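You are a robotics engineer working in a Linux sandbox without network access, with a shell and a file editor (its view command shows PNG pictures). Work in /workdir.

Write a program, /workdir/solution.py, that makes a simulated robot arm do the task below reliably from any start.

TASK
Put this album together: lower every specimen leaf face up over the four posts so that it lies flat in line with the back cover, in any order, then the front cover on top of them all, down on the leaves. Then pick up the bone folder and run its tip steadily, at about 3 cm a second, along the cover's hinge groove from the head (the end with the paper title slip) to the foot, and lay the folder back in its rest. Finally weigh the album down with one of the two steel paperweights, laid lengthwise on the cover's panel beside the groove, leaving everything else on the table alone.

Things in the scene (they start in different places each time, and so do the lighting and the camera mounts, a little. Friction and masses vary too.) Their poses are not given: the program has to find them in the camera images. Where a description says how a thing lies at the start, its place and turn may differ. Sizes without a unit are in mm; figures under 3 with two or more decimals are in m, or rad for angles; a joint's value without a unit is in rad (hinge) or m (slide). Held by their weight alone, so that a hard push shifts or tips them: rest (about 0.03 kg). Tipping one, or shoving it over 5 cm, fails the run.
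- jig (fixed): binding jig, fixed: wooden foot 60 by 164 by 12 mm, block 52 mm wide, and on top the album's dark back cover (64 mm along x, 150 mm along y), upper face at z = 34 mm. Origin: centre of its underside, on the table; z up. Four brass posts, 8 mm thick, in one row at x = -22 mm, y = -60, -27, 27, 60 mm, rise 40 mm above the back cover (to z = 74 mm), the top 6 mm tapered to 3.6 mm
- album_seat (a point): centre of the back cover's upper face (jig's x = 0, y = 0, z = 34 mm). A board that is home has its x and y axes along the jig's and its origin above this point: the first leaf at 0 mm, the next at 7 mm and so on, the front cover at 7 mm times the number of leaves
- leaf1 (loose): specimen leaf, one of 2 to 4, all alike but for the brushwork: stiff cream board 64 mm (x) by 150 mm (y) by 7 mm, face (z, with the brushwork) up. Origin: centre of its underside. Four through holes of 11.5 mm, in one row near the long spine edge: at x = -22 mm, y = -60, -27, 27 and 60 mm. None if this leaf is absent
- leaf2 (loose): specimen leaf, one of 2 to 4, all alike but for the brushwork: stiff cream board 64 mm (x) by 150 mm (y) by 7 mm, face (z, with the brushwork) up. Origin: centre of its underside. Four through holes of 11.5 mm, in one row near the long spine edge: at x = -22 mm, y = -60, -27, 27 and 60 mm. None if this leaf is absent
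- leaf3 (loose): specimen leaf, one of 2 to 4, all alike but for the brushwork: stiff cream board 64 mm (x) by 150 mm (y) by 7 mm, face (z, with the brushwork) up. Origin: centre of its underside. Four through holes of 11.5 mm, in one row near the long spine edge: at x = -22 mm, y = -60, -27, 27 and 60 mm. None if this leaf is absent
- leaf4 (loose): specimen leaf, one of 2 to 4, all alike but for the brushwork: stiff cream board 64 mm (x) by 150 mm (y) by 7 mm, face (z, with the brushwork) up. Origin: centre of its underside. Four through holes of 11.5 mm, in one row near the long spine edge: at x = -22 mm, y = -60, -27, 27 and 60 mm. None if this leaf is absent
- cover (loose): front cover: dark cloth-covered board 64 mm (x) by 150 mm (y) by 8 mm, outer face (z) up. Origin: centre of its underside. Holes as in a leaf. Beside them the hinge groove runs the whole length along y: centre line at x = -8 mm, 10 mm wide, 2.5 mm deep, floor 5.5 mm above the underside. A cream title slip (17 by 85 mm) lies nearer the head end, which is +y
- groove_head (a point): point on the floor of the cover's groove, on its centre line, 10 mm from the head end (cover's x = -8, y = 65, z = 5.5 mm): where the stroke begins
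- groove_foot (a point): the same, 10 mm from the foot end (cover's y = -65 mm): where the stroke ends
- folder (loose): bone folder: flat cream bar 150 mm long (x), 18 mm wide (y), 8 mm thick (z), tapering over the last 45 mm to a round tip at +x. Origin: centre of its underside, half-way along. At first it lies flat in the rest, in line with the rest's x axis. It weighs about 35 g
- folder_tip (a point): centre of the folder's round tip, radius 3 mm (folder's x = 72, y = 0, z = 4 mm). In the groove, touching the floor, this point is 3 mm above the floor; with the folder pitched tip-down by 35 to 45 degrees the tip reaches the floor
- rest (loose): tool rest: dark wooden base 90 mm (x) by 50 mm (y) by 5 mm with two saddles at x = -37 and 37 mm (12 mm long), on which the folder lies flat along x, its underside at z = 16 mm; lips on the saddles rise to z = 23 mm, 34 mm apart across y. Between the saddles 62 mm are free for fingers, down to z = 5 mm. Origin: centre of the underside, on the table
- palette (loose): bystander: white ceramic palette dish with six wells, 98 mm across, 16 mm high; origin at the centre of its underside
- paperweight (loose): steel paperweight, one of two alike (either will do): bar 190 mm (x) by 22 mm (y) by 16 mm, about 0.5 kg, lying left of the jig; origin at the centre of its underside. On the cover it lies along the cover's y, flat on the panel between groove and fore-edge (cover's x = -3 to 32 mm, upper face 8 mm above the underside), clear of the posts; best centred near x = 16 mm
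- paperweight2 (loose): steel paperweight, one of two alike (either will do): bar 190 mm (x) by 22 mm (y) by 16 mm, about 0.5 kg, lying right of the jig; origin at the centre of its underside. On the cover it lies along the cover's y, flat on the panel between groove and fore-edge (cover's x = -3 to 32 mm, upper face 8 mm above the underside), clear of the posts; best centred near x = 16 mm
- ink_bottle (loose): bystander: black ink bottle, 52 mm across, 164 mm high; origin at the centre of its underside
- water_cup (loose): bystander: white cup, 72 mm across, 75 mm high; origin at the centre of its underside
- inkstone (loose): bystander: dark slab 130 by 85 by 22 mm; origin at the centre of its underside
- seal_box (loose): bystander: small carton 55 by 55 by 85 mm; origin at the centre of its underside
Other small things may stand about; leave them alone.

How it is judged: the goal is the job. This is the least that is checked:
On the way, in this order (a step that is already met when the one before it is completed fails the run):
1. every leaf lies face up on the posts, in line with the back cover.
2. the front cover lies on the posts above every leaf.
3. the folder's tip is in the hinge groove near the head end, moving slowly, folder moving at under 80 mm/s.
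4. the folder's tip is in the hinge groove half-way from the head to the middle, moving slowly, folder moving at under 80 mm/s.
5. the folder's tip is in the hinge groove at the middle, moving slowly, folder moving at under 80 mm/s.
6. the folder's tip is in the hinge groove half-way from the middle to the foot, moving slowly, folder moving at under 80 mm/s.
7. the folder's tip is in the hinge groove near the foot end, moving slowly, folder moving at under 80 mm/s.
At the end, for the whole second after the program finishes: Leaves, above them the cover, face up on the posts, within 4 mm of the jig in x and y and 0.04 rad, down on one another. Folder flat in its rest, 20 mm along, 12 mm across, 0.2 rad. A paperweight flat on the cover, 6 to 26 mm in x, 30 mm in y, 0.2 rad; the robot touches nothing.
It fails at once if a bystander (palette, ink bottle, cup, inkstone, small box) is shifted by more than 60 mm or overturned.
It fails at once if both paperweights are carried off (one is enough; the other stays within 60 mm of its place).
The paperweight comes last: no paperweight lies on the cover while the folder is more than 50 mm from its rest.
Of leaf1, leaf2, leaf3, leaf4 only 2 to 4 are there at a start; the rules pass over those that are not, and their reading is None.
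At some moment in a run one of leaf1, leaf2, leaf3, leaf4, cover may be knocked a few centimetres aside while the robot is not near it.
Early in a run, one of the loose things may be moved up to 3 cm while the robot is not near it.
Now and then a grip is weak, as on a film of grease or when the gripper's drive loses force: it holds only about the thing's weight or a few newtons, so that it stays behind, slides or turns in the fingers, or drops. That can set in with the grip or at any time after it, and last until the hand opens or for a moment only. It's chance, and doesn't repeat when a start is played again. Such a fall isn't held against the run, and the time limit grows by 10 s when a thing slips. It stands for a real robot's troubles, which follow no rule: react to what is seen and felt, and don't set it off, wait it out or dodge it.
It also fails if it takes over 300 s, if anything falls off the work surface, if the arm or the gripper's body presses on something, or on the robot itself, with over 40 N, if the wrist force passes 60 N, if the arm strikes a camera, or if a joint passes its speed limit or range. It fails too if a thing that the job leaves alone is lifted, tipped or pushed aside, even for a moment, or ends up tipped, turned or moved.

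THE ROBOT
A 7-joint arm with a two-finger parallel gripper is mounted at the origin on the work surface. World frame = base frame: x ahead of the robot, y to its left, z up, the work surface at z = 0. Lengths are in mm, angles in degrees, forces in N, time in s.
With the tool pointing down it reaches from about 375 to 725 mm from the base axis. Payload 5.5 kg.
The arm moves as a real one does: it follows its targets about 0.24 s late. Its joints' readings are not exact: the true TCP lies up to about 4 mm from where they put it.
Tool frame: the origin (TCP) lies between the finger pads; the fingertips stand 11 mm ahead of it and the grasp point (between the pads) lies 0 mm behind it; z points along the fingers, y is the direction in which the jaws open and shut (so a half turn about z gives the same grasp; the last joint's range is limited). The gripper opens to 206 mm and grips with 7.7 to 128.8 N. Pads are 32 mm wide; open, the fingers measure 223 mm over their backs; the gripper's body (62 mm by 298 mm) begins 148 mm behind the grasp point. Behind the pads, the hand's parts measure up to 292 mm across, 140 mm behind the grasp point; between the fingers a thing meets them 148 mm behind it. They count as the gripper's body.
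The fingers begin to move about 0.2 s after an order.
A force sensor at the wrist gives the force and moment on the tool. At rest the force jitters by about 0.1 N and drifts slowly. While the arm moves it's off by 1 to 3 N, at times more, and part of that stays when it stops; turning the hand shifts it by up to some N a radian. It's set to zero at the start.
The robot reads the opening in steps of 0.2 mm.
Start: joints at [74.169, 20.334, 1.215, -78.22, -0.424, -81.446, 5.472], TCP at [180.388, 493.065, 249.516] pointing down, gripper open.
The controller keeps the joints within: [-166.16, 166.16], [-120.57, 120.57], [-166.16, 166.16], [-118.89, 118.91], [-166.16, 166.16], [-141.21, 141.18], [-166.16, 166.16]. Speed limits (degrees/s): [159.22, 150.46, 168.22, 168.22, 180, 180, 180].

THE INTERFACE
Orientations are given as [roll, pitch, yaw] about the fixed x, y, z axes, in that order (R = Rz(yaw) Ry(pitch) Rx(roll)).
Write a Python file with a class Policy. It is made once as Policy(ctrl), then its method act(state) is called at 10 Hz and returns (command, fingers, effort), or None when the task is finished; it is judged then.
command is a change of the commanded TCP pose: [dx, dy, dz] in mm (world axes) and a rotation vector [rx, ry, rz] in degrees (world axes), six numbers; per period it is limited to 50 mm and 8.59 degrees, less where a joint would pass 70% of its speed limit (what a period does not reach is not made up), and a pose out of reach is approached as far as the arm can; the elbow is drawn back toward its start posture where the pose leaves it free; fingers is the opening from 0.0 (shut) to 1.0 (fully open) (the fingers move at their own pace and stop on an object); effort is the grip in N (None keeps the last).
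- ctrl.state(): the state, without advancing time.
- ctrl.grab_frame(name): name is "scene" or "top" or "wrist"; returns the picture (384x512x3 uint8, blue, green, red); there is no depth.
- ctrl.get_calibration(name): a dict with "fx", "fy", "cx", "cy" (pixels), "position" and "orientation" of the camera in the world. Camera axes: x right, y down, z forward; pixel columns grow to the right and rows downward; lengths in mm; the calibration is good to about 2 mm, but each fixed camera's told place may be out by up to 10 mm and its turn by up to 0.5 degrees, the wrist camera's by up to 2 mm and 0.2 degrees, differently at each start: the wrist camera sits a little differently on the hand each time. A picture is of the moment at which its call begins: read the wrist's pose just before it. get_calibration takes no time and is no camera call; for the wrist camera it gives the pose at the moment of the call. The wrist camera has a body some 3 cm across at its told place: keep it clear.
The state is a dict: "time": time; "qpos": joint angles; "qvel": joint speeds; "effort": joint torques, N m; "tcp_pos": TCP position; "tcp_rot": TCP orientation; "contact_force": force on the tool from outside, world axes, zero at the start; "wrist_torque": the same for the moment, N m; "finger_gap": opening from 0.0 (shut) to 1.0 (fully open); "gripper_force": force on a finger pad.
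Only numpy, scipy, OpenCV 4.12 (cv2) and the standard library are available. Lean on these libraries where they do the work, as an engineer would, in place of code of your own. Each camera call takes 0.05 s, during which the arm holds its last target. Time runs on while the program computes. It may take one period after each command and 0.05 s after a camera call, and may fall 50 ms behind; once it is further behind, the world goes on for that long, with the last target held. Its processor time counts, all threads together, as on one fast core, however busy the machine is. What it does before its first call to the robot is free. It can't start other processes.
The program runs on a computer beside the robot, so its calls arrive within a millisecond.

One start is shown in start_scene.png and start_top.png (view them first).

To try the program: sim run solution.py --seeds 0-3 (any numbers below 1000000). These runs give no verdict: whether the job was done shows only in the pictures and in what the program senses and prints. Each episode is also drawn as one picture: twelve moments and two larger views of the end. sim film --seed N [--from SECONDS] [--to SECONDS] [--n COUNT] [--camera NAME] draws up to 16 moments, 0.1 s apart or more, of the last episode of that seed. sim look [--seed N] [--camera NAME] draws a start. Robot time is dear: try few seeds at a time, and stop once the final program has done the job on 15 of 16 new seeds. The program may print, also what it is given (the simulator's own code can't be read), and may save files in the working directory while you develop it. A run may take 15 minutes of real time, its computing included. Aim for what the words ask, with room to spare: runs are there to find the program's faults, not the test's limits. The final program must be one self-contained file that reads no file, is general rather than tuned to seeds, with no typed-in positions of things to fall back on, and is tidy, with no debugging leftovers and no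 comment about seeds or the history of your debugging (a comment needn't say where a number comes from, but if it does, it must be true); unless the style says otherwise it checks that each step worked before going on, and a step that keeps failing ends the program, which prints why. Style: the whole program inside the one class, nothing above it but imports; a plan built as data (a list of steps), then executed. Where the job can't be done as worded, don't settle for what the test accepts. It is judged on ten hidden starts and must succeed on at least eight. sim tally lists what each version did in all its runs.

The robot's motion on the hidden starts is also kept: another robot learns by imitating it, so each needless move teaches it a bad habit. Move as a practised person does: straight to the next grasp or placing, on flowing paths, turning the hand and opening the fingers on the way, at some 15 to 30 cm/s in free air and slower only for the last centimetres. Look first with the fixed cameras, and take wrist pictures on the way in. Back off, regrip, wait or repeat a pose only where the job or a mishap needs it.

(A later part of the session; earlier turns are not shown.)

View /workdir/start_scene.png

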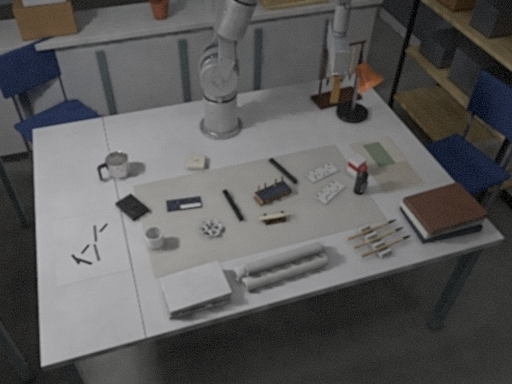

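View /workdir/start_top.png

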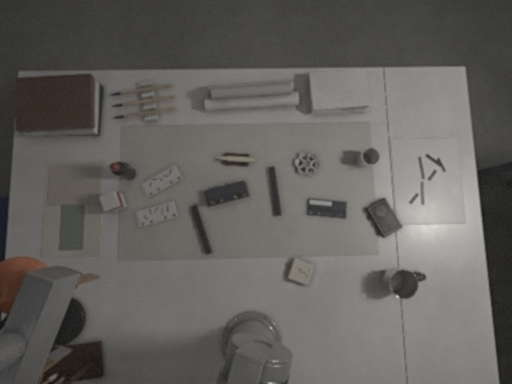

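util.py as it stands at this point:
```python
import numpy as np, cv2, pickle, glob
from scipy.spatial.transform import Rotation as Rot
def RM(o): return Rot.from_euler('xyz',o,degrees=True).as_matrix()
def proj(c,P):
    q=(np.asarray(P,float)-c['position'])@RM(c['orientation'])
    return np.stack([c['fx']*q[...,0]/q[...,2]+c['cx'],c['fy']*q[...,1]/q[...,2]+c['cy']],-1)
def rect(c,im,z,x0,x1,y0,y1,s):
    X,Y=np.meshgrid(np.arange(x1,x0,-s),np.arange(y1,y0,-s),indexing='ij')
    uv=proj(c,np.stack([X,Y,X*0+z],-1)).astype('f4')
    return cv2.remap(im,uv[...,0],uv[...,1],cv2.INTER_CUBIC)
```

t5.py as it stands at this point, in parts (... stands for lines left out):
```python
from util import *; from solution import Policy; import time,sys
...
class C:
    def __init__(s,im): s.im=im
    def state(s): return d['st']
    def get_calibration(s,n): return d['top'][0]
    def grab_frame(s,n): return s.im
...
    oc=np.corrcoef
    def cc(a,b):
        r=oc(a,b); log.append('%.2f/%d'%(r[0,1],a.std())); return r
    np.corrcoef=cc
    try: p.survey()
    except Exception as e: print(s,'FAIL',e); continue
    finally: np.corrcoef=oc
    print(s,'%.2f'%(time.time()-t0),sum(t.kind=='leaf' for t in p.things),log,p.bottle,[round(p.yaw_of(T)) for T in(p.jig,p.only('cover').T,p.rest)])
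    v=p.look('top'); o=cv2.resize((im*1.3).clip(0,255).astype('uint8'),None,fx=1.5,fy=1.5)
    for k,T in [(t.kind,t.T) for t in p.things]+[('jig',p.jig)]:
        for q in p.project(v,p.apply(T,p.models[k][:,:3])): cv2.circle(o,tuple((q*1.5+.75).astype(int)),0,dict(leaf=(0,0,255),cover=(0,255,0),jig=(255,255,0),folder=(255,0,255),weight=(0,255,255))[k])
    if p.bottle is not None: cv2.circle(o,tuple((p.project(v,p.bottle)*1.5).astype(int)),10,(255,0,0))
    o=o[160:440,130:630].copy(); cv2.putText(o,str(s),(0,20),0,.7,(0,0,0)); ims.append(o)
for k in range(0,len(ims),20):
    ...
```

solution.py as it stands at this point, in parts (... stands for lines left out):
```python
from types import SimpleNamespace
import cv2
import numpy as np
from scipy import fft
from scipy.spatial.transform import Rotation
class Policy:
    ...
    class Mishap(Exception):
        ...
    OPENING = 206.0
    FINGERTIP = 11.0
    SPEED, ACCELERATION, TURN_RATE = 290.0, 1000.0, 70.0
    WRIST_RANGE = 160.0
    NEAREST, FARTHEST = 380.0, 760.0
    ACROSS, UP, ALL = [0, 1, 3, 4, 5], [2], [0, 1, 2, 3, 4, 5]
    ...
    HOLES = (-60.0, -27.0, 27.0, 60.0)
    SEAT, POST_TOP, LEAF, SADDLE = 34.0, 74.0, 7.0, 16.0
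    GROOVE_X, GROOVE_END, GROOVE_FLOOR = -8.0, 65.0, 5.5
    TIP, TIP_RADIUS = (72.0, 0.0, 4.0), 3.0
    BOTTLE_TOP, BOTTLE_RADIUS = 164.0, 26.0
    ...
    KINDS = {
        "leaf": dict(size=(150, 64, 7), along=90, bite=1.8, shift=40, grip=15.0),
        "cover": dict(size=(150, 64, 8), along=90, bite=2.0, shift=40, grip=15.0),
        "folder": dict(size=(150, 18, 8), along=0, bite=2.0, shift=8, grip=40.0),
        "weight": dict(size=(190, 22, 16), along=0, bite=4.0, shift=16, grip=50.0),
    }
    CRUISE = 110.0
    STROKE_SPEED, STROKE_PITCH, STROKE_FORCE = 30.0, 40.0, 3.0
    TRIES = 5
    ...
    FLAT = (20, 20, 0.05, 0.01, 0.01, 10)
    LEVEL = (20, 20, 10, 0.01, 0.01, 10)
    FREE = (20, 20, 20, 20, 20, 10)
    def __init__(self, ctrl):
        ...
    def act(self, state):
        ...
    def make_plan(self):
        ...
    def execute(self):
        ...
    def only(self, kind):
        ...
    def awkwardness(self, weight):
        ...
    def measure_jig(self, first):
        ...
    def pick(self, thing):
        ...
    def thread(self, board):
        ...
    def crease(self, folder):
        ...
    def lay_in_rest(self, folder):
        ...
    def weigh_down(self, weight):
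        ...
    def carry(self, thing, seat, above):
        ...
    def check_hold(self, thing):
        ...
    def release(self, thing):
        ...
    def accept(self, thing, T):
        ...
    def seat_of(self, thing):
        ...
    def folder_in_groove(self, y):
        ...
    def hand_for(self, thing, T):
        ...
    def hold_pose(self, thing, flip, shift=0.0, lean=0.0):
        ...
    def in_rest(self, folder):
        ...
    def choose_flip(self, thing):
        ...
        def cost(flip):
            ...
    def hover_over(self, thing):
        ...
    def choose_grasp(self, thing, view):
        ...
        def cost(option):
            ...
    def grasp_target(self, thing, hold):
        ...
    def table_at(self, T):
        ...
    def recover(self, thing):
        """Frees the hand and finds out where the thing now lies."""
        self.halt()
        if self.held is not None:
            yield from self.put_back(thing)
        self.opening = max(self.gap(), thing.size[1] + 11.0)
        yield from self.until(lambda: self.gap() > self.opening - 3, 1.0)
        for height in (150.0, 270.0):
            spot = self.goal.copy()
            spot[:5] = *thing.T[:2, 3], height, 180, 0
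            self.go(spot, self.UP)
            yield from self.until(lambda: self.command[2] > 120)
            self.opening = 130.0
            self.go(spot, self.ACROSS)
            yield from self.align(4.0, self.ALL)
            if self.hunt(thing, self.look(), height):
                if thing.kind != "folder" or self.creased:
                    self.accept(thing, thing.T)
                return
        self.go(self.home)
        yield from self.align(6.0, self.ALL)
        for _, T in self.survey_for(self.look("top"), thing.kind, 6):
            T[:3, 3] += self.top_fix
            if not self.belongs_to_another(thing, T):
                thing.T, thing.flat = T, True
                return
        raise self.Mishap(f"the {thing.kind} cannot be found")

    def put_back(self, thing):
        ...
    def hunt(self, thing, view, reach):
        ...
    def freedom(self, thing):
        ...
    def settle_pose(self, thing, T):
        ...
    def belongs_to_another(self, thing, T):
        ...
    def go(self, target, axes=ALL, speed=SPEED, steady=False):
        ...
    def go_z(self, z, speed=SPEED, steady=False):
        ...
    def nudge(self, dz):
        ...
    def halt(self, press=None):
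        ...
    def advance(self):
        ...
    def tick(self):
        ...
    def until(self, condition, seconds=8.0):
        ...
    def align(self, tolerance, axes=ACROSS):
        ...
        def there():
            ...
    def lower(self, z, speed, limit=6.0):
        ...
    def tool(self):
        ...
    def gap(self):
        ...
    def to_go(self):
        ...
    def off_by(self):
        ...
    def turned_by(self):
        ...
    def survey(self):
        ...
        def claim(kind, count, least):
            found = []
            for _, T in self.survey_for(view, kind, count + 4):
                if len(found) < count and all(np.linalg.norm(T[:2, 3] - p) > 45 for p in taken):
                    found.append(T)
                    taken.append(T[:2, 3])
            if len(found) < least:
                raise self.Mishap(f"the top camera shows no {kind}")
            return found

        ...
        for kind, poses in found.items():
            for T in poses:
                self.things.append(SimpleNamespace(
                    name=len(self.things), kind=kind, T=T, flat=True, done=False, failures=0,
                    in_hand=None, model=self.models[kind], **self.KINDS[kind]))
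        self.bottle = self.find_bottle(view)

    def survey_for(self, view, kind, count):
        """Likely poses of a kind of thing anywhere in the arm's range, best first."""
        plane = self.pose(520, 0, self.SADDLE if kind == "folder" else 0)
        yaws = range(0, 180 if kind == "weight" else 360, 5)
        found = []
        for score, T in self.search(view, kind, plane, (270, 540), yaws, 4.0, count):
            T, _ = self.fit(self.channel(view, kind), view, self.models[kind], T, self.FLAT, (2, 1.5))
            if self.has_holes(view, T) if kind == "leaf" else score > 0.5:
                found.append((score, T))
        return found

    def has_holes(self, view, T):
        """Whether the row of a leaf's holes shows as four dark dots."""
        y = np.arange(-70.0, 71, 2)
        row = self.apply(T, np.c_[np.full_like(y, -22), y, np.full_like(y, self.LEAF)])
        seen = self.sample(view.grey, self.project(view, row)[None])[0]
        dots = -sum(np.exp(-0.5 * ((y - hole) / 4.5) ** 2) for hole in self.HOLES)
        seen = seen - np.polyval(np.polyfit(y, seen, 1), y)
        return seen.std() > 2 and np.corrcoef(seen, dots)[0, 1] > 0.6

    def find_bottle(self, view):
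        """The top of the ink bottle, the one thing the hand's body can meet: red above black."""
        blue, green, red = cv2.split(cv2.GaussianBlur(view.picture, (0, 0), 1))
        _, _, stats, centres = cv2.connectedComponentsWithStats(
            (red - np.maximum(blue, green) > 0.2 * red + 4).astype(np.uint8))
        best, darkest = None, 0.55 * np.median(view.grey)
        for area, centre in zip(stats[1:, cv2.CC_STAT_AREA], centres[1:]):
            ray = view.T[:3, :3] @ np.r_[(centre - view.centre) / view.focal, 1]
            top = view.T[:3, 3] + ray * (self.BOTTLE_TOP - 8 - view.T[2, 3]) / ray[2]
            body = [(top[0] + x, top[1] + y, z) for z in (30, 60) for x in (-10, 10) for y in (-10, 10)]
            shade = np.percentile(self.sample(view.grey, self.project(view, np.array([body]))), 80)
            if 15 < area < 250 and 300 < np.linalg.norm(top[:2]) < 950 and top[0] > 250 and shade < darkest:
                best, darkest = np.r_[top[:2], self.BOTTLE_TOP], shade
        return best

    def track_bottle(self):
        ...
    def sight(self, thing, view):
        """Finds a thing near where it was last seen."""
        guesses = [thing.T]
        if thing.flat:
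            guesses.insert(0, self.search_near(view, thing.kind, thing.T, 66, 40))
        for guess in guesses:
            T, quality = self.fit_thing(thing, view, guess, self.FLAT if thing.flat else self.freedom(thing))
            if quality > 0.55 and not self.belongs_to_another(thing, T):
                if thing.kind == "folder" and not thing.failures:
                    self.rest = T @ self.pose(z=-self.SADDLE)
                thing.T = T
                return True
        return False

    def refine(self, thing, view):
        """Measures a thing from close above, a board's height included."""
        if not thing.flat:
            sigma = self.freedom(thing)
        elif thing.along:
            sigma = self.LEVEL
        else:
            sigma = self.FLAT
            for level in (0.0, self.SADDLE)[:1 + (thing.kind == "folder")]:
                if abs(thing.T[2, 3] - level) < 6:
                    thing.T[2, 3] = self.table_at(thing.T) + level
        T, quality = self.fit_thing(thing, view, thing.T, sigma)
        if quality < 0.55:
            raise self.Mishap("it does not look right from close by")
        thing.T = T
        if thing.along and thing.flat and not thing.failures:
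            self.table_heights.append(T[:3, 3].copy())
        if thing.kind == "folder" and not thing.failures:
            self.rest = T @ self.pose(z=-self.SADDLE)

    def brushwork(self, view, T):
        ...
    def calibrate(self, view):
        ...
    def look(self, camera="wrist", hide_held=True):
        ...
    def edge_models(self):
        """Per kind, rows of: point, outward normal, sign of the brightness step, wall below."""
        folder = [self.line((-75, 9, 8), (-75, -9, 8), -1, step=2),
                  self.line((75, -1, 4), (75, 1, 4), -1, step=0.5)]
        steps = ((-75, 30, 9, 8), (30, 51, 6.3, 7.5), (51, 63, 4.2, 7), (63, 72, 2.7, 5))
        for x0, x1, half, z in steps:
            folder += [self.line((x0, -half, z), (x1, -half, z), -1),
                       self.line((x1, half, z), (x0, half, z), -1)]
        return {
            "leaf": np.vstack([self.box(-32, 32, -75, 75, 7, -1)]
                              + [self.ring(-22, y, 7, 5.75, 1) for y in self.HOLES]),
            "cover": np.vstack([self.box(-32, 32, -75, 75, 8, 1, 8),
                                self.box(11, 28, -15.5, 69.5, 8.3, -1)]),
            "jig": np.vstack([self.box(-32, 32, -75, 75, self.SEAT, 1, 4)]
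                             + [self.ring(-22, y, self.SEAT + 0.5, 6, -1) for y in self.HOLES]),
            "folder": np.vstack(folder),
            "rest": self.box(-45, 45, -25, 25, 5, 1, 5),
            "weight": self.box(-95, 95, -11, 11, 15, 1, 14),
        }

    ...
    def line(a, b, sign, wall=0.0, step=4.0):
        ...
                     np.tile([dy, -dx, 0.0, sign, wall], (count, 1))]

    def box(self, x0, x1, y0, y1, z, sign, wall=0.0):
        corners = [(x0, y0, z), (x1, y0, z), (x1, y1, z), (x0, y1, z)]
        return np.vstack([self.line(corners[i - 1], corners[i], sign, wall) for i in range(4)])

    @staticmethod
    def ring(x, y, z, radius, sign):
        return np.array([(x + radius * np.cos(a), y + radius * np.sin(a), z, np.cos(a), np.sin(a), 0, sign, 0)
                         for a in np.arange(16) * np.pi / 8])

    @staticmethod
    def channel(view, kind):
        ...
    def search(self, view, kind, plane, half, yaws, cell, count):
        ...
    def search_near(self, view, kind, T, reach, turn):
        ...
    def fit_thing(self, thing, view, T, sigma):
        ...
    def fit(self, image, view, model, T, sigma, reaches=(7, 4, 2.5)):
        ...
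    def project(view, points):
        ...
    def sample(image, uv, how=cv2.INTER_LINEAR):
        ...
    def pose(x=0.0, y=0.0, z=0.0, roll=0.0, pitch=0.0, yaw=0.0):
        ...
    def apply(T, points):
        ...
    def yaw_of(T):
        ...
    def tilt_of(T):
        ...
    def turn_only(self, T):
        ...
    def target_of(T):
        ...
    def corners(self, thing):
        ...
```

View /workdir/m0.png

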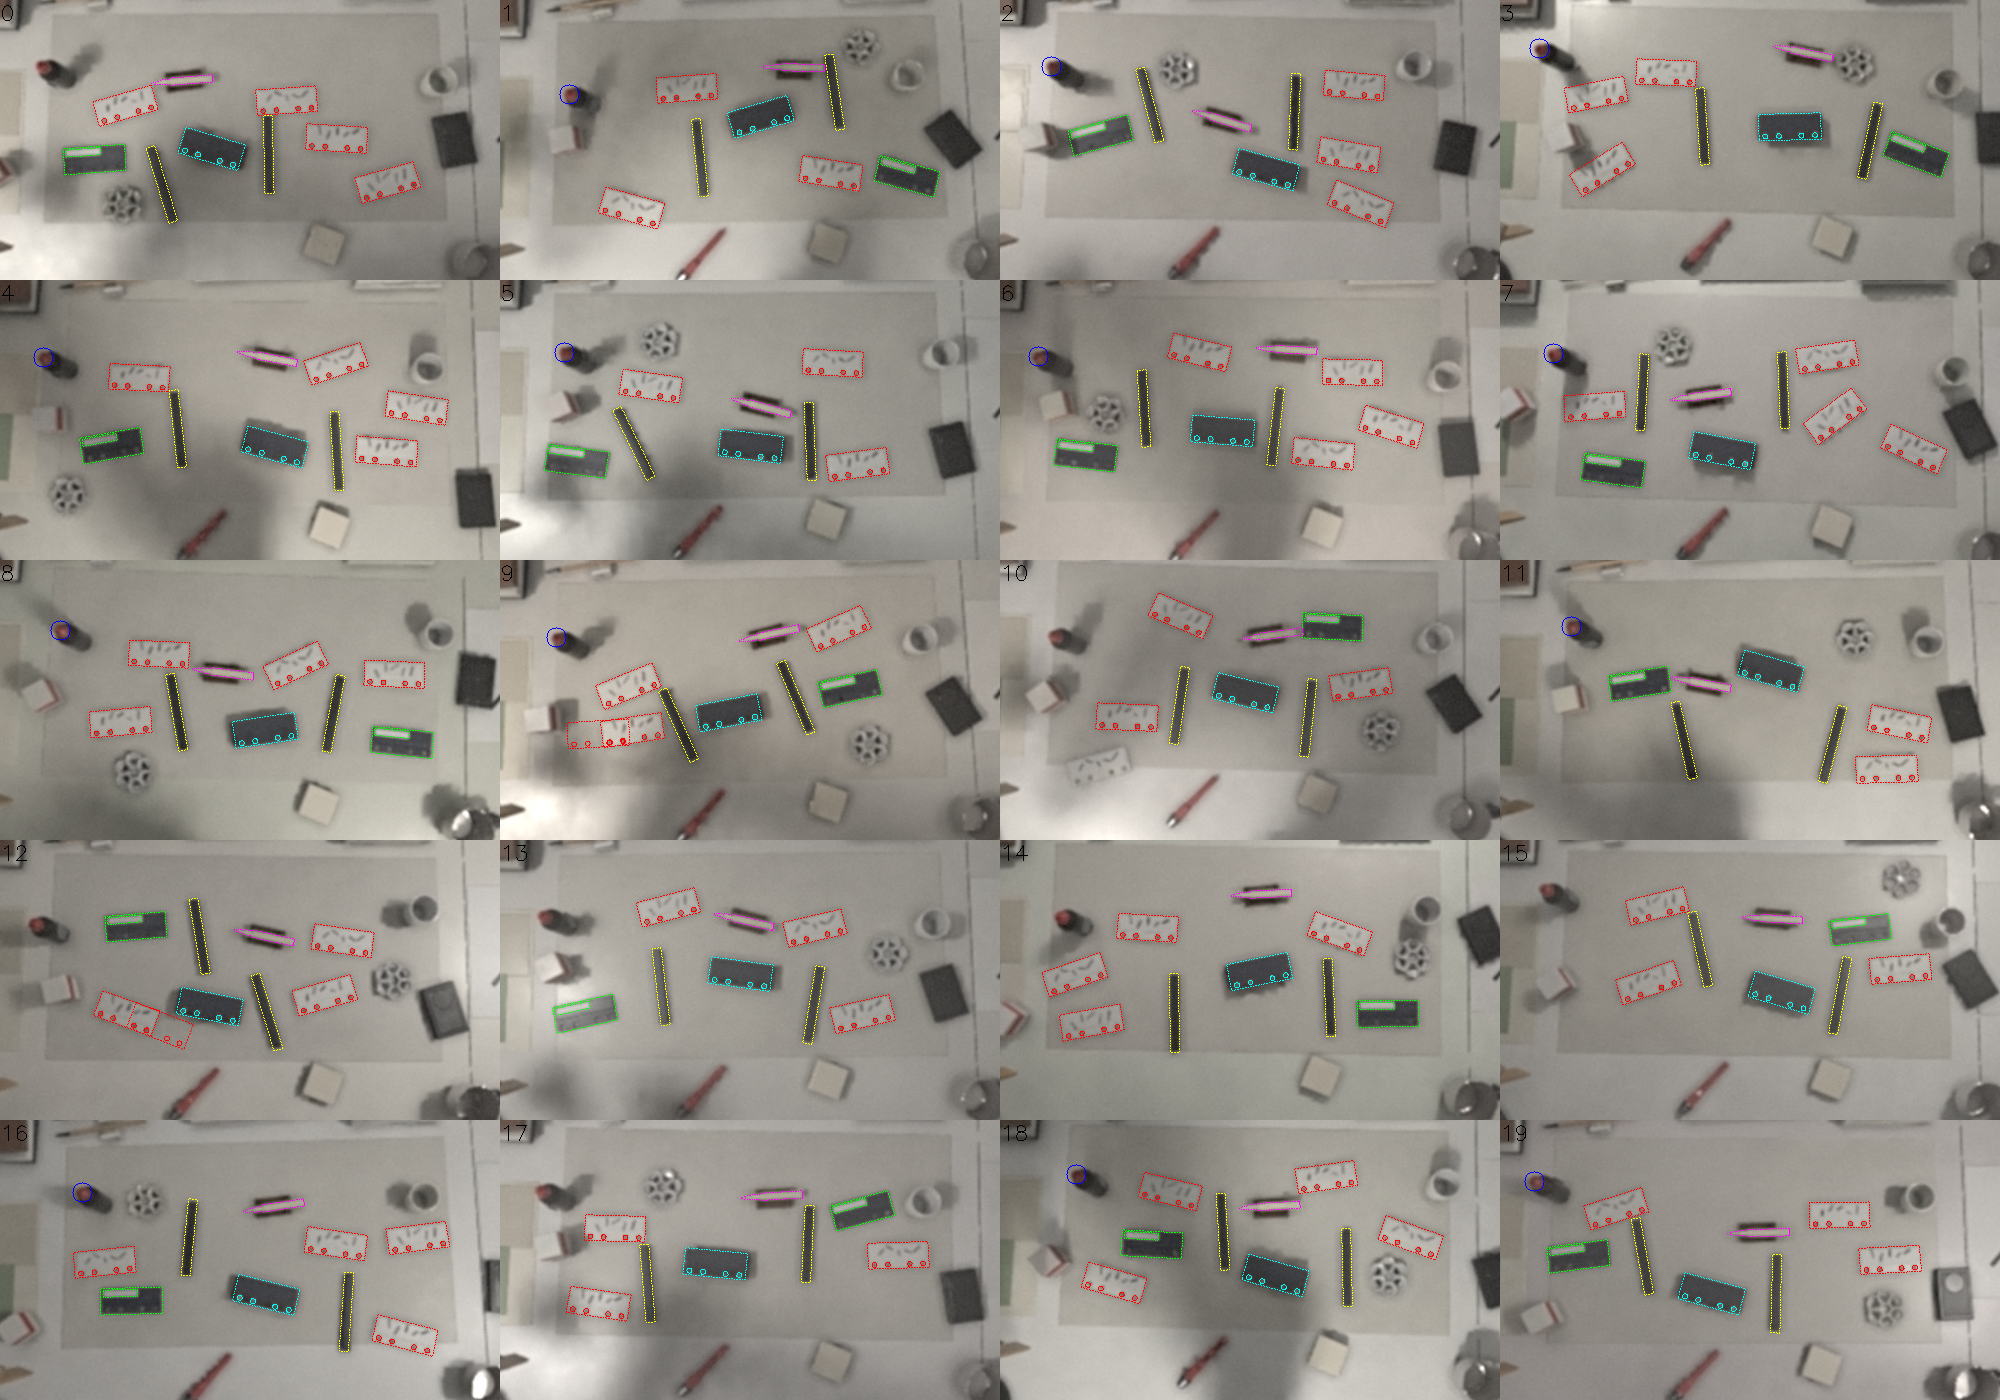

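```bash
cd /workdir; for s in $(seq 40 99); do f=$(sim look --seed $s --camera top | awk '{print $2}'); cp $f looks/t$s.png; done; cat > t6.py <<'E'
from util import *; from solution import Policy
np.set_printoptions(precision=0,suppress=True,linewidth=200)
d=pickle.load(open(glob.glob('d/p1*.pkl')[0],'rb'))
class C:
    def __init__(s,im): s.im=im
    def state(s): return d['st']
    def get_calibration(s,n): return d['top'][0]
    def grab_frame(s,n): return s.im
o=[]
for s in (0,10,12,13,14,15,17,20):
    im=cv2.imread(f'looks/t{s}.png'); p=Policy(C(im)); v=p.look('top')
    o.append(cv2.resize((im[120:200,80:160]*1.5).clip(0,255).astype('uint8'),None,fx=6,fy=6,interpolation=cv2.INTER_CUBIC))
    if s==10:
        for sc,T in p.search(v,'leaf',p.pose(500,0,0),(300,540),range(0,360,5),4.,10): print('%.2f'%sc,T[:2,3],p.yaw_of(T))
cv2.imwrite('m.png',np.vstack([np.hstack(o[:4]),np.hstack(o[4:])]))
E
python3 t6.py
```

View /workdir/m.png

```text
0.55 [720. 164.] -24.999999999999986
0.48 [464. 292.] -5.000000000000008
0.45 [ 540. -284.] 5.0
0.36 [644. 516.] -90.00000000000001
0.35 [ 348. -492.] -95.0
0.33 [ 416. -196.] 89.99999999999999
0.32 [572. 512.] -85.00000000000001
0.31 [604. -20.] 5.0
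0.31 [ 796. -516.] -90.00000000000001
0.30 [ 488. -112.] 85.0
```

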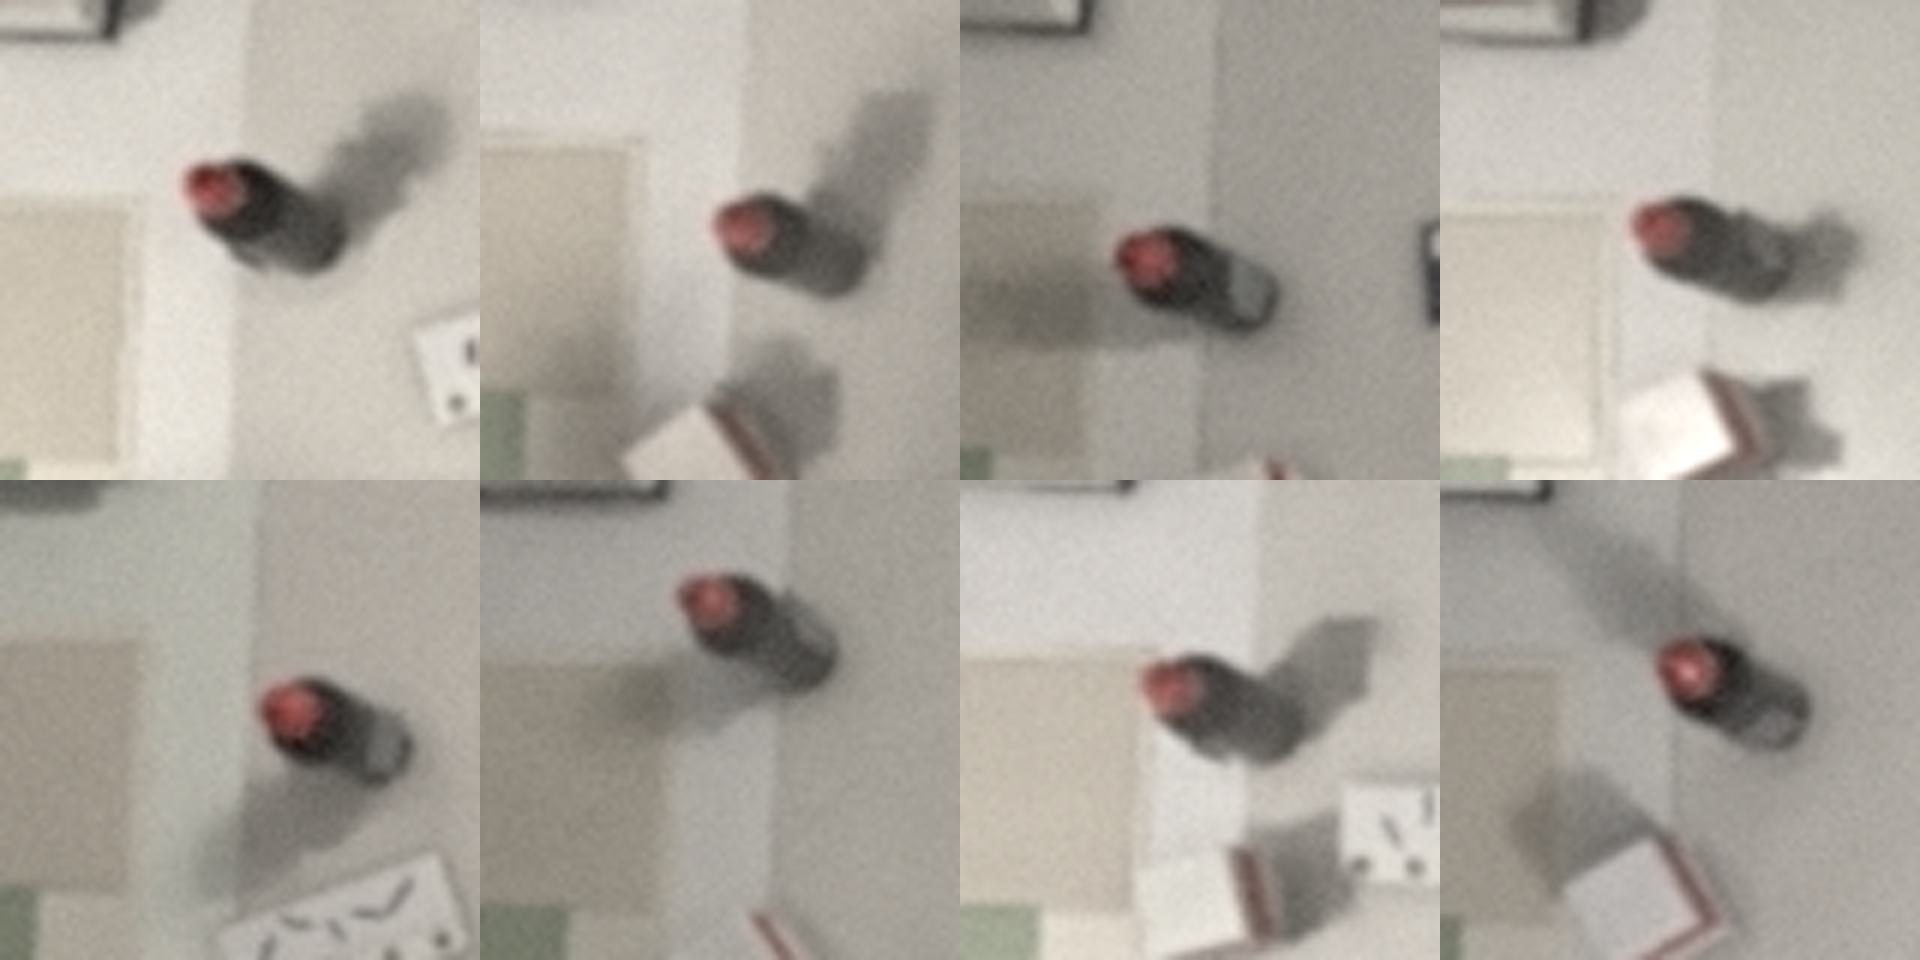

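```bash
cd /workdir; python3 - <<'E'
s=open('solution.py').read()
def rep(a,b):
    global s
    assert s.count(a)==1,(s.count(a),a); s=s.replace(a,b)
i=s.index('    def survey_for('); j=s.index('    def find_bottle(')
s=s[:i]+'''    def survey_for(self, view, kind, count):
        """Likely poses of a kind of thing anywhere in the arm's range, best first."""
        plane = self.pose(500, 0, self.SADDLE if kind == "folder" else 0)
        if kind == "leaf":
            # A leaf can be as pale as the table, so it is found by its holes.
            rows = self.search(view, "holes", plane, (290, 540), range(0, 180, 3), 3.0, 30)
            return [T for T in (self.leaf_at(view, row) for _, row in rows) if T is not None]
        yaws = range(0, 180 if kind == "weight" else 360, 5)
        return [self.fit(self.channel(view, kind), view, self.models[kind], T, self.FLAT, (2, 1.5))[0]
                for score, T in self.search(view, kind, plane, (290, 540), yaws, 4.0, count) if score > 0.5]

    def leaf_at(self, view, row):
        """The leaf's pose if this row shows four dark dots with brushwork on one side."""
        y = np.arange(-70.0, 71, 2)
        x, y = np.meshgrid(np.arange(-40.0, 41, 4), y, indexing="ij")
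        uv = self.project(view, self.apply(row, np.dstack([x, y, np.full_like(x, self.LEAF)])))
        lines = self.sample(view.grey, uv)
        lines = lines - np.polynomial.polynomial.polyval(y[0], np.polyfit(y[0], lines.T, 1)[::-1])
        dots = -sum(np.exp(-0.5 * ((y[0] - hole) / 4.5) ** 2) for hole in self.HOLES)
        if lines[10].std() < 3 or np.corrcoef(lines[10], dots)[0, 1] < 0.75:
            return None
        ahead, behind = (np.median(abs(np.diff(side)).mean(1)) for side in (lines[15:], lines[:6]))
        return row @ self.pose(yaw=0 if ahead > behind else 180) @ self.pose(22)

'''+s[j:]
rep('for _, T in self.survey_for(view, kind, count + 4)','for T in self.survey_for(view, kind, count + 2)')
rep('for _, T in self.survey_for(self.look("top"), thing.kind, 6)','for T in self.survey_for(self.look("top"), thing.kind, 3)')
rep('''            body = [(top[0] + x, top[1] + y, z) for z in (30, 60) for x in (-10, 10) for y in (-10, 10)]
            shade = np.percentile(self.sample(view.grey, self.project(view, np.array([body]))), 80)''',
'''            body = [(top[0] + x, top[1] + y, 85) for x in (-10, 10) for y in (-10, 10)]
            shade = self.sample(view.grey, self.project(view, np.array([body]))).max()''')
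rep('0.55 * np.median(view.grey)','0.8 * np.median(view.grey)')
rep('''            "cover": np.vstack([self.box''','''            "holes": np.vstack([self.ring(0, y, 7, 5.75, 1) for y in self.HOLES]),
            "cover": np.vstack([self.box''')
rep('np.arange(16) * np.pi / 8','np.arange(count) * 2 * np.pi / count')
rep('def ring(x, y, z, radius, sign)','def ring(x, y, z, radius, sign, count=28)')
rep('self.SEAT + 0.5, 6, -1)','self.SEAT + 0.5, 6, -1, 12)')
rep('''            guesses.insert(0, self.search_near(view, thing.kind, thing.T, 66, 40))
        for guess in guesses:
            T, quality = self.fit_thing(thing, view, guess, self.FLAT if thing.flat else self.freedom(thing))
            if quality > 0.55 and not self.belongs_to_another(thing, T):
                if thing.kind == "folder" and not thing.failures:
                    self.rest = T @ self.pose(z=-self.SADDLE)
                thing.T = T
                return True
        return False
''','''            guesses.append(self.search_near(view, thing.kind, thing.T, 66, 40))
        if thing.kind == "folder":
            guesses += [T @ self.pose(yaw=180) for T in guesses]
        sigma = self.FLAT if thing.flat else self.freedom(thing)
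        fits = [self.fit_thing(thing, view, guess, sigma) for guess in guesses]
        T, quality = max(fits, key=lambda f: f[1] * (not self.belongs_to_another(thing, f[0])))
        if quality < 0.45 or self.belongs_to_another(thing, T):
            return False
        thing.T = T
        if thing.kind == "folder" and not thing.failures:
            self.rest = T @ self.pose(z=-self.SADDLE)
        return True
''')
rep('''        if quality < 0.55:
            raise self.Mishap("it does not look''','''        if quality < 0.45:
            raise self.Mishap("it does not look''')
open('solution.py','w').write(s)
E
sed -i "s/log.append('%.2f\/%d'%(r\[0,1\],a.std()))/(r[0,1]>.55 and log.append('%.2f\/%d'%(r[0,1],a.std())))/; s/\[round(p.yaw_of(T)) for T in(p.jig,p.only('cover').T,p.rest)\]/[round(p.yaw_of(T)) for T in [p.jig]+[t.T for t in p.things if t.kind!='weight']]/" t5.py; python3 t5.py 0 100
```

```text
0 0.33 4 ['0.98/13', '0.95/11', '0.95/12', '0.96/12', '0.58/7', '0.67/4', '0.67/21'] [658. 439. 164.] [-17, 4, 94, -177, -3, 15, 15]
1 0.32 3 ['0.93/11', '0.96/13', '0.90/10', '0.55/9', '0.56/10', '0.61/13', '0.69/9', '0.56/9', '0.55/7', '0.63/12', '0.66/14'] [596. 376. 164.] [16, -16, 88, 3, -15, -9]
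2 0.32 3 ['0.92/10', '0.93/11', '0.59/8', '0.95/8', '0.77/3', '0.62/6', '0.65/6', '0.55/8', '0.56/12', '0.64/9', '0.64/7', '0.70/13'] [658. 417. 164.] [-16, 15, 72, -24, -12, -6]
3 0.33 3 ['0.94/11', '0.92/10', '0.92/10', '0.56/6', '0.68/7', '0.71/8', '0.58/12', '0.62/8'] [696. 444. 164.] [1, -21, 77, 30, -3, 12]
4 0.32 4 ['0.93/13', '0.97/11', '0.94/11', '0.93/9', '0.63/8', '0.74/7', '0.59/17', '0.58/5', '0.60/11', '0.63/5', '0.66/8', '0.69/9'] [633. 433. 164.] [-15, 10, 78, -6, -9, 18, -3]
5 0.32 4 ['0.98/11', '0.96/11', '0.96/9', '0.63/6', '0.67/15', '0.79/5', '0.58/13', '0.57/31', '0.66/8', '0.76/8'] [644. 389. 164.] [-7, -8, 74, -9, 9, -3, -141]
6 0.32 4 ['0.95/11', '0.96/12', '0.94/12', '0.95/9', '0.81/8', '0.73/18', '0.61/8', '0.56/24'] [635. 445. 164.] [-5, -7, 86, -3, -6, -18, -15]
7 0.32 4 ['0.96/12', '0.96/12', '0.98/11', '0.93/11', '0.61/21', '0.56/15', '0.59/8', '0.56/13', '0.59/5', '0.59/13'] [640. 413. 164.] [-11, -8, 97, 36, 9, -27, 3]
8 0.32 4 ['0.95/12', '0.98/11', '0.95/10', '0.94/10', '0.71/3', '0.60/12', '0.59/7', '0.74/8', '0.61/8'] [648. 398. 164.] [8, -6, 82, 24, 6, -3, -3]
9 0.32 3 ['0.65/6', '0.94/12', '0.94/13', '0.93/9', '0.56/22', '0.57/31', '0.57/9', '0.57/19', '0.66/10', '0.58/12', '0.59/14', '0.67/21'] [632. 405. 164.] [10, 12, 102, 9, 21, 24]
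10 0.32 4 ['0.91/9', '0.94/9', '0.93/9', '0.93/7', '0.68/3', '0.73/5', '0.61/8', '0.59/9', '0.59/7', '0.63/7', '0.57/6', '0.61/5'] [637. 413. 164.] [-14, -4, 97, 15, -3, 9, -24]
11 0.33 2 ['0.95/12', '0.94/13', '0.64/6', '0.55/24', '0.64/9', '0.63/7', '0.56/10', '0.70/9', '0.66/13', '0.61/30', '0.61/13', '0.60/13'] [657. 373. 164.] [-17, 9, 79, 0, -12]
12 0.32 4 ['0.97/13', '0.97/11', '0.97/11', '0.65/8', '0.67/15', '0.58/18', '0.66/7', '0.77/6', '0.62/7', '0.56/6'] [620. 452. 164.] [-12, 4, 77, 15, -21, -9, 153]
13 0.31 3 ['0.96/11', '0.70/5', '0.97/9', '0.93/9', '0.84/4', '0.58/10', '0.59/19', '0.62/8', '0.62/9'] [637. 436. 164.] [-8, 12, 76, 12, 12, 15]
14 0.31 4 ['0.98/11', '0.97/13', '0.97/9', '0.93/9', '0.66/12', '0.61/24', '0.64/10', '0.59/3', '0.68/7', '0.65/9', '0.63/15', '0.58/6'] [634. 395. 164.] [11, 0, 92, -3, -21, 9, 18]
15 0.31 3 ['0.94/11', '0.94/9', '0.96/9', '0.56/15', '0.74/3', '0.58/20', '0.68/6'] [696. 432. 164.] [-17, 6, 86, 3, 18, 15]
16 0.32 4 ['0.98/13', '0.97/12', '0.68/10', '0.94/11', '0.94/8', '0.68/10', '0.72/6', '0.56/16', '0.69/9', '0.57/7', '0.65/9', '0.55/12'] [643. 350. 164.] [-14, 1, 98, -15, -9, 6, 6]
17 0.31 3 ['0.97/10', '0.78/17', '0.67/4', '0.87/13', '0.62/12', '0.63/10', '0.59/11', '0.60/6'] [649. 442. 164.] [-6, 15, 93, 0, -9, -3]
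18 0.32 4 ['0.95/12', '0.96/10', '0.91/11', '0.91/7', '0.63/8', '0.63/22'] [683. 363. 164.] [-16, -4, 93, 9, -21, -18, -15]
19 0.32 3 ['0.95/15', '0.95/11', '0.57/6', '0.70/24', '0.73/16', '0.92/8', '0.62/7', '0.73/6', '0.60/11', '0.60/6'] [669. 454. 164.] [-16, 7, 91, 3, 0, -162]
20 0.32 3 ['0.97/11', '0.93/10', '0.92/8', '0.56/4', '0.56/6', '0.60/30', '0.70/6', '0.61/10'] [659. 421. 164.] [0, -10, 104, -3, 3, -3]
21 0.33 2 ['0.96/10', '0.96/10', '0.66/9', '0.55/10', '0.69/8'] [625. 423. 164.] [-14, -13, 79, 21, 21]
22 0.33 4 ['0.98/12', '0.97/11', '0.97/10', '0.58/17', '0.98/11', '0.84/10', '0.73/9', '0.77/10', '0.56/7'] [632. 417. 164.] [5, 6, 97, 0, 21, 15, 27]
23 0.34 4 ['0.96/11', '0.93/11', '0.94/13', '0.66/14', '0.90/10', '0.67/9', '0.55/17', '0.62/14', '0.56/18'] [691. 387. 164.] [-15, 10, -101, 3, 3, -9, 24]
24 0.33 2 ['0.97/11', '0.95/8', '0.61/5', '0.65/5', '0.59/30', '0.65/19', '0.67/12', '0.56/6', '0.70/19', '0.56/18', '0.61/9'] [658. 375. 164.] [-2, -11, 74, -3, 165]
25 0.32 3 ['0.94/12', '0.90/10', '0.92/10', '0.63/3', '0.60/11', '0.70/7', '0.66/13', '0.61/9', '0.56/10'] [614. 398. 164.] [-4, -11, 103, -3, -12, 6]
26 0.33 2 ['0.91/11', '0.89/6', '0.64/12', '0.63/11', '0.67/8', '0.69/17', '0.61/14', '0.56/20'] [683. 404. 164.] [5, -1, 77, 3, 6]
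27 0.34 2 ['0.95/11', '0.91/11', '0.62/6', '0.56/7', '0.72/8', '0.61/7', '0.69/6', '0.64/8', '0.65/13'] [667. 391. 164.] [-8, 0, 76, 6, -9]
28 0.33 2 ['0.94/13', '0.55/19', '0.91/8', '0.69/8', '0.60/12', '0.61/13', '0.66/8', '0.56/27', '0.72/7'] [631. 410. 164.] [1, -18, 103, 12, 12]
29 0.33 2 ['0.97/11', '0.96/13', '0.64/6', '0.59/13', '0.68/19', '0.59/9', '0.57/15', '0.68/16', '0.69/10', '0.67/8'] [585. 401. 164.] [-7, -2, 88, -6, 24]
30 0.33 2 ['0.95/14', '0.95/10', '0.57/6', '0.59/25', '0.59/9', '0.64/13', '0.70/7', '0.69/9', '0.56/9'] [641. 386. 164.] [4, 6, 80, -3, 3]
31 0.34 3 ['0.97/12', '0.96/11', '0.57/8', '0.76/25', '0.59/3', '0.68/8', '0.68/7'] [647. 398. 164.] [-2, 0, 81, -15, 9, -84]
32 0.33 3 ['0.96/13', '0.98/11', '0.96/11', '0.57/4', '0.58/15', '0.72/8', '0.60/10', '0.60/12', '0.65/8', '0.59/12'] [653. 450. 164.] [-5, 18, 97, -15, 21, -3]
33 0.33 4 ['0.96/12', '0.96/12', '0.91/8', '0.97/9', '0.68/12', '0.78/5', '0.57/18', '0.56/21', '0.57/7', '0.61/7', '0.58/6'] [606. 422. 164.] [-10, 8, 87, -12, -177, 18, -15]
34 0.32 2 ['0.94/9', '0.74/12', '0.96/8', '0.67/11', '0.62/4', '0.56/13', '0.68/14', '0.74/7', '0.58/9'] [651. 396. 164.] [4, -1, 102, 18, 12]
35 0.32 4 ['0.97/13', '0.97/9', '0.79/7', '0.95/10', '0.69/12', '0.71/5', '0.58/26', '0.57/5', '0.60/22', '0.57/9', '0.66/16'] [614. 395. 164.] [16, -8, 101, -6, 3, 12, 159]
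36 0.33 3 ['0.98/12', '0.94/10', '0.94/10', '0.60/19', '0.61/12', '0.57/9'] [646. 424. 164.] [-5, 15, 100, 21, 9, -27]
37 0.33 4 ['0.70/9', '0.95/10', '0.98/11', '0.96/10', '0.97/10', '0.67/25', '0.65/9', '0.56/7'] [597. 417. 164.] [7, 1, 78, 3, -9, 0, 21]
38 0.33 4 ['0.97/11', '0.96/13', '0.94/12', '0.84/10', '0.78/8', '0.57/5', '0.70/8', '0.61/16', '0.56/16', '0.70/10', '0.66/15', '0.69/7', '0.64/7'] [657. 425. 164.] [3, -4, 85, 9, 0, -21, -171]
39 0.32 3 ['0.96/10', '0.96/9', '0.95/10', '0.69/9', '0.59/29', '0.64/28', '0.70/7', '0.58/5'] [673. 449. 164.] [-7, -18, 82, 9, 15, 0]
40 0.32 3 ['0.92/12', '0.96/9', '0.92/9', '0.64/4', '0.60/8', '0.59/9', '0.55/9', '0.61/24', '0.67/8'] [608. 409. 164.] [-15, -4, 83, 6, 6, 3]
41 0.32 3 ['0.98/11', '0.97/10', '0.94/12', '0.57/16', '0.56/10', '0.63/5', '0.61/8', '0.66/13'] [677. 424. 164.] [4, 3, 93, 0, 27, -21]
42 0.33 3 ['0.98/10', '0.95/10', '0.95/9', '0.72/21', '0.58/11', '0.64/6', '0.65/11'] [684. 464. 164.] [5, 12, 100, 9, -27, 21]
43 0.33 3 ['0.97/11', '0.95/11', '0.87/7', '0.60/8', '0.71/21', '0.61/16', '0.69/19', '0.61/5', '0.59/6', '0.67/6'] [596. 456. 164.] [11, 2, 85, 6, 6, 15]
44 0.33 3 ['0.97/15', '0.97/12', '0.97/12', '0.65/7', '0.58/16', '0.64/11', '0.61/7'] [616. 450. 164.] [7, -9, 95, 3, -15, 15]
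45 0.32 2 ['0.97/10', '0.94/9', '0.70/28', '0.60/19', '0.64/11', '0.56/5', '0.64/4', '0.58/6', '0.68/15', '0.70/6'] [620. 380. 164.] [10, 0, 100, 15, 15]
46 0.32 4 ['0.97/9', '0.92/13', '0.94/9', '0.92/13', '0.71/17', '0.60/10', '0.67/7', '0.60/9'] [676. 445. 164.] [6, -1, 95, 9, 18, 0, 21]
47 0.33 4 ['0.94/12', '0.97/9', '0.96/11', '0.94/13', '0.61/15', '0.71/4', '0.71/7', '0.60/16', '0.62/11', '0.61/16', '0.60/26', '0.61/7', '0.76/5'] [648. 441. 164.] [-13, -8, 105, 0, -9, 24, 18]
48 0.33 3 ['0.96/11', '0.70/10', '0.86/15', '0.96/10', '0.62/14', '0.67/5', '0.60/7'] [655. 369. 164.] [5, -19, 86, 9, -21, -24]
49 0.33 3 ['0.96/9', '0.95/10', '0.87/12', '0.61/3', '0.63/23', '0.71/6', '0.75/11', '0.68/8', '0.65/6', '0.67/12', '0.57/7'] [629. 429. 164.] [5, 14, 107, -33, -3, -6]
50 0.34 4 ['0.97/15', '0.95/14', '0.97/11', '0.96/8', '0.68/3', '0.58/14', '0.65/8', '0.58/14', '0.71/9', '0.55/18'] [689. 440. 164.] [16, 8, 91, -24, -24, 18, -15]
51 0.32 2 ['0.82/11', '0.67/11', '0.95/8', '0.57/6', '0.69/19', '0.64/23'] [640. 375. 164.] [-11, 7, 98, -3, 6]
52 0.33 3 ['0.95/11', '0.96/13', '0.96/11', '0.65/8', '0.65/10', '0.55/16', '0.69/15', '0.69/7'] [633. 411. 164.] [-17, -17, 75, -24, 9, -6]
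53 0.32 4 ['0.96/13', '0.69/8', '0.92/12', '0.94/10', '0.70/25', '0.73/18', '0.77/13', '0.60/6', '0.74/6'] [611. 430. 164.] [15, 15, 95, -21, -15, -18, 6]
54 0.32 2 ['0.98/11', '0.90/9', '0.57/13', '0.72/9', '0.58/10', '0.61/15'] [666. 435. 164.] [3, -8, 79, 24, -6]
55 0.34 4 ['0.95/11', '0.93/12', '0.83/8', '0.87/8', '0.60/7', '0.72/5', '0.68/5', '0.58/17', '0.61/7', '0.60/5'] [634. 370. 164.] [-18, -27, 98, 12, -3, 6, -27]
56 0.32 2 ['0.95/12', '0.92/11', '0.66/15', '0.66/7', '0.59/18', '0.56/10'] [609. 407. 164.] [8, 8, 87, 0, 9]
57 0.33 3 ['0.96/9', '0.85/15', '0.95/9', '0.70/7', '0.66/7', '0.68/5', '0.56/6', '0.66/8', '0.70/7'] [670. 438. 164.] [-6, 5, 97, -6, -9, -21]
58 0.33 2 ['0.96/11', '0.86/6', '0.68/6', '0.63/15', '0.67/17', '0.59/7'] [619. 381. 164.] [-11, -8, 76, -6, -9]
59 0.33 2 ['0.94/14', '0.96/10', '0.67/5', '0.61/12', '0.56/10', '0.68/12'] None [-6, 20, 104, 3, -15]
60 0.33 4 ['0.94/13', '0.95/7', '0.96/7', '0.60/5', '0.77/6', '0.71/8', '0.62/11'] [694. 439. 164.] [15, -8, 101, 18, -6, 12, 126]
61 0.33 3 ['0.97/13', '0.98/11', '0.98/10', '0.68/9', '0.72/7', '0.72/7', '0.63/7'] [629. 403. 164.] [9, 16, 95, -18, -30, 18]
62 0.33 2 ['0.92/11', '0.93/11', '0.59/13', '0.56/13', '0.69/8'] [653. 416. 164.] [-7, 3, 99, 15, 15]
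63 0.33 4 ['0.97/12', '0.97/14', '0.95/10', '0.97/12', '0.65/7', '0.59/8', '0.67/6'] [645. 486. 164.] [1, 14, 84, -3, -12, -3, 12]
64 0.33 4 ['0.94/10', '0.96/9', '0.95/10', '0.61/7', '0.64/18', '0.80/5', '0.61/6', '0.60/7', '0.55/8', '0.59/7', '0.62/12', '0.57/6'] [637. 400. 164.] [-5, -1, 95, -18, 15, -33, 111]
65 0.32 3 ['0.98/10', '0.97/14', '0.97/13', '0.65/7', '0.63/20', '0.65/14', '0.56/7', '0.70/10', '0.60/11', '0.62/4'] [656. 400. 164.] [-11, 4, 71, -18, -15, -9]
66 0.32 4 ['0.97/11', '0.95/8', '0.93/9', '0.97/8', '0.55/6', '0.63/21', '0.63/12', '0.59/7', '0.60/10', '0.57/4'] [664. 419. 164.] [4, -4, 88, 9, -12, -3, -6]
67 0.32 3 ['0.97/11', '0.91/14', '0.98/11', '0.59/14', '0.61/12', '0.63/6', '0.58/14', '0.58/29', '0.57/16'] [667. 479. 164.] [-9, 8, 81, 3, -9, -9]
68 0.31 4 ['0.94/11', '0.95/9', '0.95/8', '0.96/8', '0.69/5', '0.86/7', '0.63/22', '0.61/10', '0.77/4', '0.58/4', '0.59/7', '0.76/5', '0.67/15', '0.69/10'] [620. 420. 164.] [5, 2, 94, -6, 30, 0, 21]
69 0.31 3 ['0.94/12', '0.95/11', '0.93/9', '0.67/14', '0.59/6', '0.59/12', '0.72/5'] [685. 417. 164.] [8, 2, 89, 6, 9, 0]
70 0.32 2 ['0.98/9', '0.97/8', '0.59/3', '0.67/6', '0.66/5', '0.72/7', '0.65/9', '0.65/6', '0.64/8'] [630. 411. 164.] [15, -14, 72, 15, -3]
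71 0.31 2 ['0.97/11', '0.97/8', '0.67/5', '0.65/10', '0.63/11', '0.64/6'] [639. 437. 164.] [4, -3, 80, -27, 9]
72 0.31 2 ['0.98/13', '0.92/11', '0.68/4', '0.71/21', '0.72/21', '0.61/12', '0.67/10', '0.70/9', '0.65/7'] [636. 432. 164.] [-14, -7, 73, 9, -6]
73 0.32 4 ['0.96/13', '0.95/14', '0.96/12', '0.93/9', '0.71/4', '0.69/9', '0.57/7', '0.59/29', '0.68/8', '0.72/8', '0.77/6', '0.62/9'] [620. 423. 164.] [16, 9, 76, 0, -21, -24, 3]
74 0.31 3 ['0.99/11', '0.94/13', '0.95/10', '0.66/3', '0.68/10', '0.62/7', '0.74/6'] [595. 464. 164.] [5, 18, 100, 3, -6, 15]
75 0.31 3 ['0.97/12', '0.76/4', '0.92/10', '0.94/9', '0.58/11', '0.59/13', '0.59/7', '0.69/6'] [640. 428. 164.] [7, -3, 107, 30, 6, 15]
76 0.32 4 ['0.92/14', '0.96/9', '0.96/10', '0.60/16', '0.56/7', '0.79/5', '0.67/6', '0.73/9', '0.59/10'] [680. 430. 164.] [7, 19, 101, 18, 9, -18, -123]
77 0.31 4 ['0.92/15', '0.95/10', '0.98/9', '0.62/9', '0.76/24', '0.79/22', '0.62/6', '0.60/10', '0.62/6', '0.69/8', '0.56/6'] [682. 423. 164.] [-8, -8, 76, 6, -24, 6, 63]
78 0.32 3 ['0.99/11', '0.95/10', '0.97/11', '0.59/6', '0.57/7', '0.69/6', '0.58/7'] [671. 433. 164.] [11, 5, 82, 15, 6, 24]
79 0.31 4 ['0.98/12', '0.97/12', '0.97/11', '0.97/11', '0.62/8', '0.61/13', '0.63/15', '0.67/5', '0.60/9', '0.56/6', '0.71/8'] [709. 289. 164.] [-17, 20, 86, 3, 18, 21, 3]
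80 0.32 4 ['0.94/11', '0.94/13', '0.93/12', '0.88/9', '0.67/10', '0.82/7', '0.65/12', '0.67/20', '0.57/9'] [665. 421. 164.] [-11, -4, 92, 9, 0, 0, 3]
81 0.30 4 ['0.97/12', '0.93/8', '0.92/10', '0.95/9', '0.65/13', '0.58/15', '0.63/13', '0.58/18', '0.62/6', '0.58/5', '0.63/6', '0.59/19', '0.63/12'] [654. 419. 164.] [5, -17, 80, -3, -6, 9, 3]
82 0.31 3 ['0.96/13', '0.95/11', '0.96/10', '0.68/13', '0.64/7'] [675. 424. 164.] [15, 0, 81, 9, 3, -18]
83 0.29 3 ['0.98/9', '0.97/9', '0.94/8', '0.69/11', '0.63/15', '0.57/11', '0.58/7', '0.68/6', '0.58/11'] [625. 396. 164.] [-6, -1, 89, -18, 15, 6]
84 0.30 2 ['0.95/12', '0.94/8', '0.63/4', '0.70/8', '0.60/13', '0.64/12'] [705. 427. 164.] [12, 14, 81, -6, 3]
85 0.30 2 ['0.96/11', '0.94/11', '0.57/16', '0.67/13', '0.64/10', '0.56/13', '0.55/13'] [593. 459. 164.] [0, 4, 96, 12, 9]
86 0.29 2 ['0.92/14', '0.97/9', '0.60/7', '0.60/13', '0.59/23', '0.65/10', '0.59/8', '0.67/16', '0.57/18', '0.62/8', '0.59/10', '0.59/6'] [607. 376. 164.] [-5, -1, 76, -24, 9]
87 0.29 4 ['0.97/14', '0.94/12', '0.96/9', '0.94/10', '0.57/7', '0.59/9', '0.61/6', '0.64/28', '0.77/8'] [634. 447. 164.] [-3, -7, 83, -3, -6, 3, 21]
88 0.30 2 ['0.97/12', '0.97/12', '0.66/6', '0.68/14', '0.63/21', '0.69/9', '0.64/5'] [606. 423. 164.] [5, -4, 84, -15, -9]
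89 0.30 2 ['0.98/14', '0.96/13', '0.59/18', '0.63/17', '0.71/5', '0.57/12', '0.74/5', '0.70/10', '0.56/18'] [626. 409. 164.] [-18, 3, 97, -27, 9]
90 0.31 3 ['0.96/13', '0.96/11', '0.94/9', '0.73/13', '0.58/11', '0.63/11', '0.56/6'] [604. 425. 164.] [-3, 9, 104, -27, 0, 6]
91 0.31 4 ['0.96/11', '0.96/11', '0.96/10', '0.86/13', '0.61/4', '0.59/11', '0.57/31', '0.68/13', '0.59/7', '0.56/3'] [657. 437. 164.] [-6, 7, 105, 9, 171, -3, 3]
92 0.30 4 ['0.97/12', '0.97/11', '0.97/12', '0.97/8', '0.62/5', '0.71/13', '0.65/9', '0.61/19', '0.68/9'] [648. 447. 164.] [-5, 7, 72, 3, 0, 0, 0]
93 0.30 4 ['0.95/11', '0.96/10', '0.96/9', '0.93/7', '0.83/12', '0.63/8', '0.66/8', '0.58/6', '0.66/8', '0.58/5'] [613. 423. 164.] [-4, 17, 90, 6, -3, 6, -12]
94 0.30 2 ['0.94/10', '0.94/10', '0.57/6', '0.57/8', '0.60/11', '0.56/22', '0.60/5', '0.55/6'] [659. 469. 164.] [-17, -4, 103, -12, 0]
95 0.31 4 ['0.95/13', '0.95/13', '0.96/9', '0.89/11', '0.57/5', '0.63/12', '0.57/26', '0.57/6', '0.74/9', '0.66/7'] [672. 392. 164.] [-6, -14, 96, 15, -12, -15, -3]
96 0.32 2 ['0.97/11', '0.96/10', '0.77/5', '0.63/15', '0.60/14', '0.61/11', '0.64/10', '0.57/10', '0.74/6'] [614. 450. 164.] [14, -2, 100, 24, -9]
97 0.31 2 ['0.98/10', '0.89/9', '0.65/18', '0.57/11', '0.62/7', '0.68/21', '0.60/24'] [621. 416. 164.] [17, 2, 74, 15, -12]
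98 0.32 4 ['0.96/9', '0.96/8', '0.96/10', '0.93/11', '0.74/3', '0.62/8', '0.56/7', '0.63/5', '0.56/10', '0.55/12'] [698. 417. 164.] [-9, -11, 71, 12, -9, 15, 6]
99 0.33 3 ['0.98/12', '0.68/10', '0.68/6', '0.93/9', '0.92/10', '0.55/15', '0.59/10', '0.66/12', '0.61/8', '0.70/8', '0.58/13'] [674. 457. 164.] [14, 4, 88, 6, -30, -9]
```

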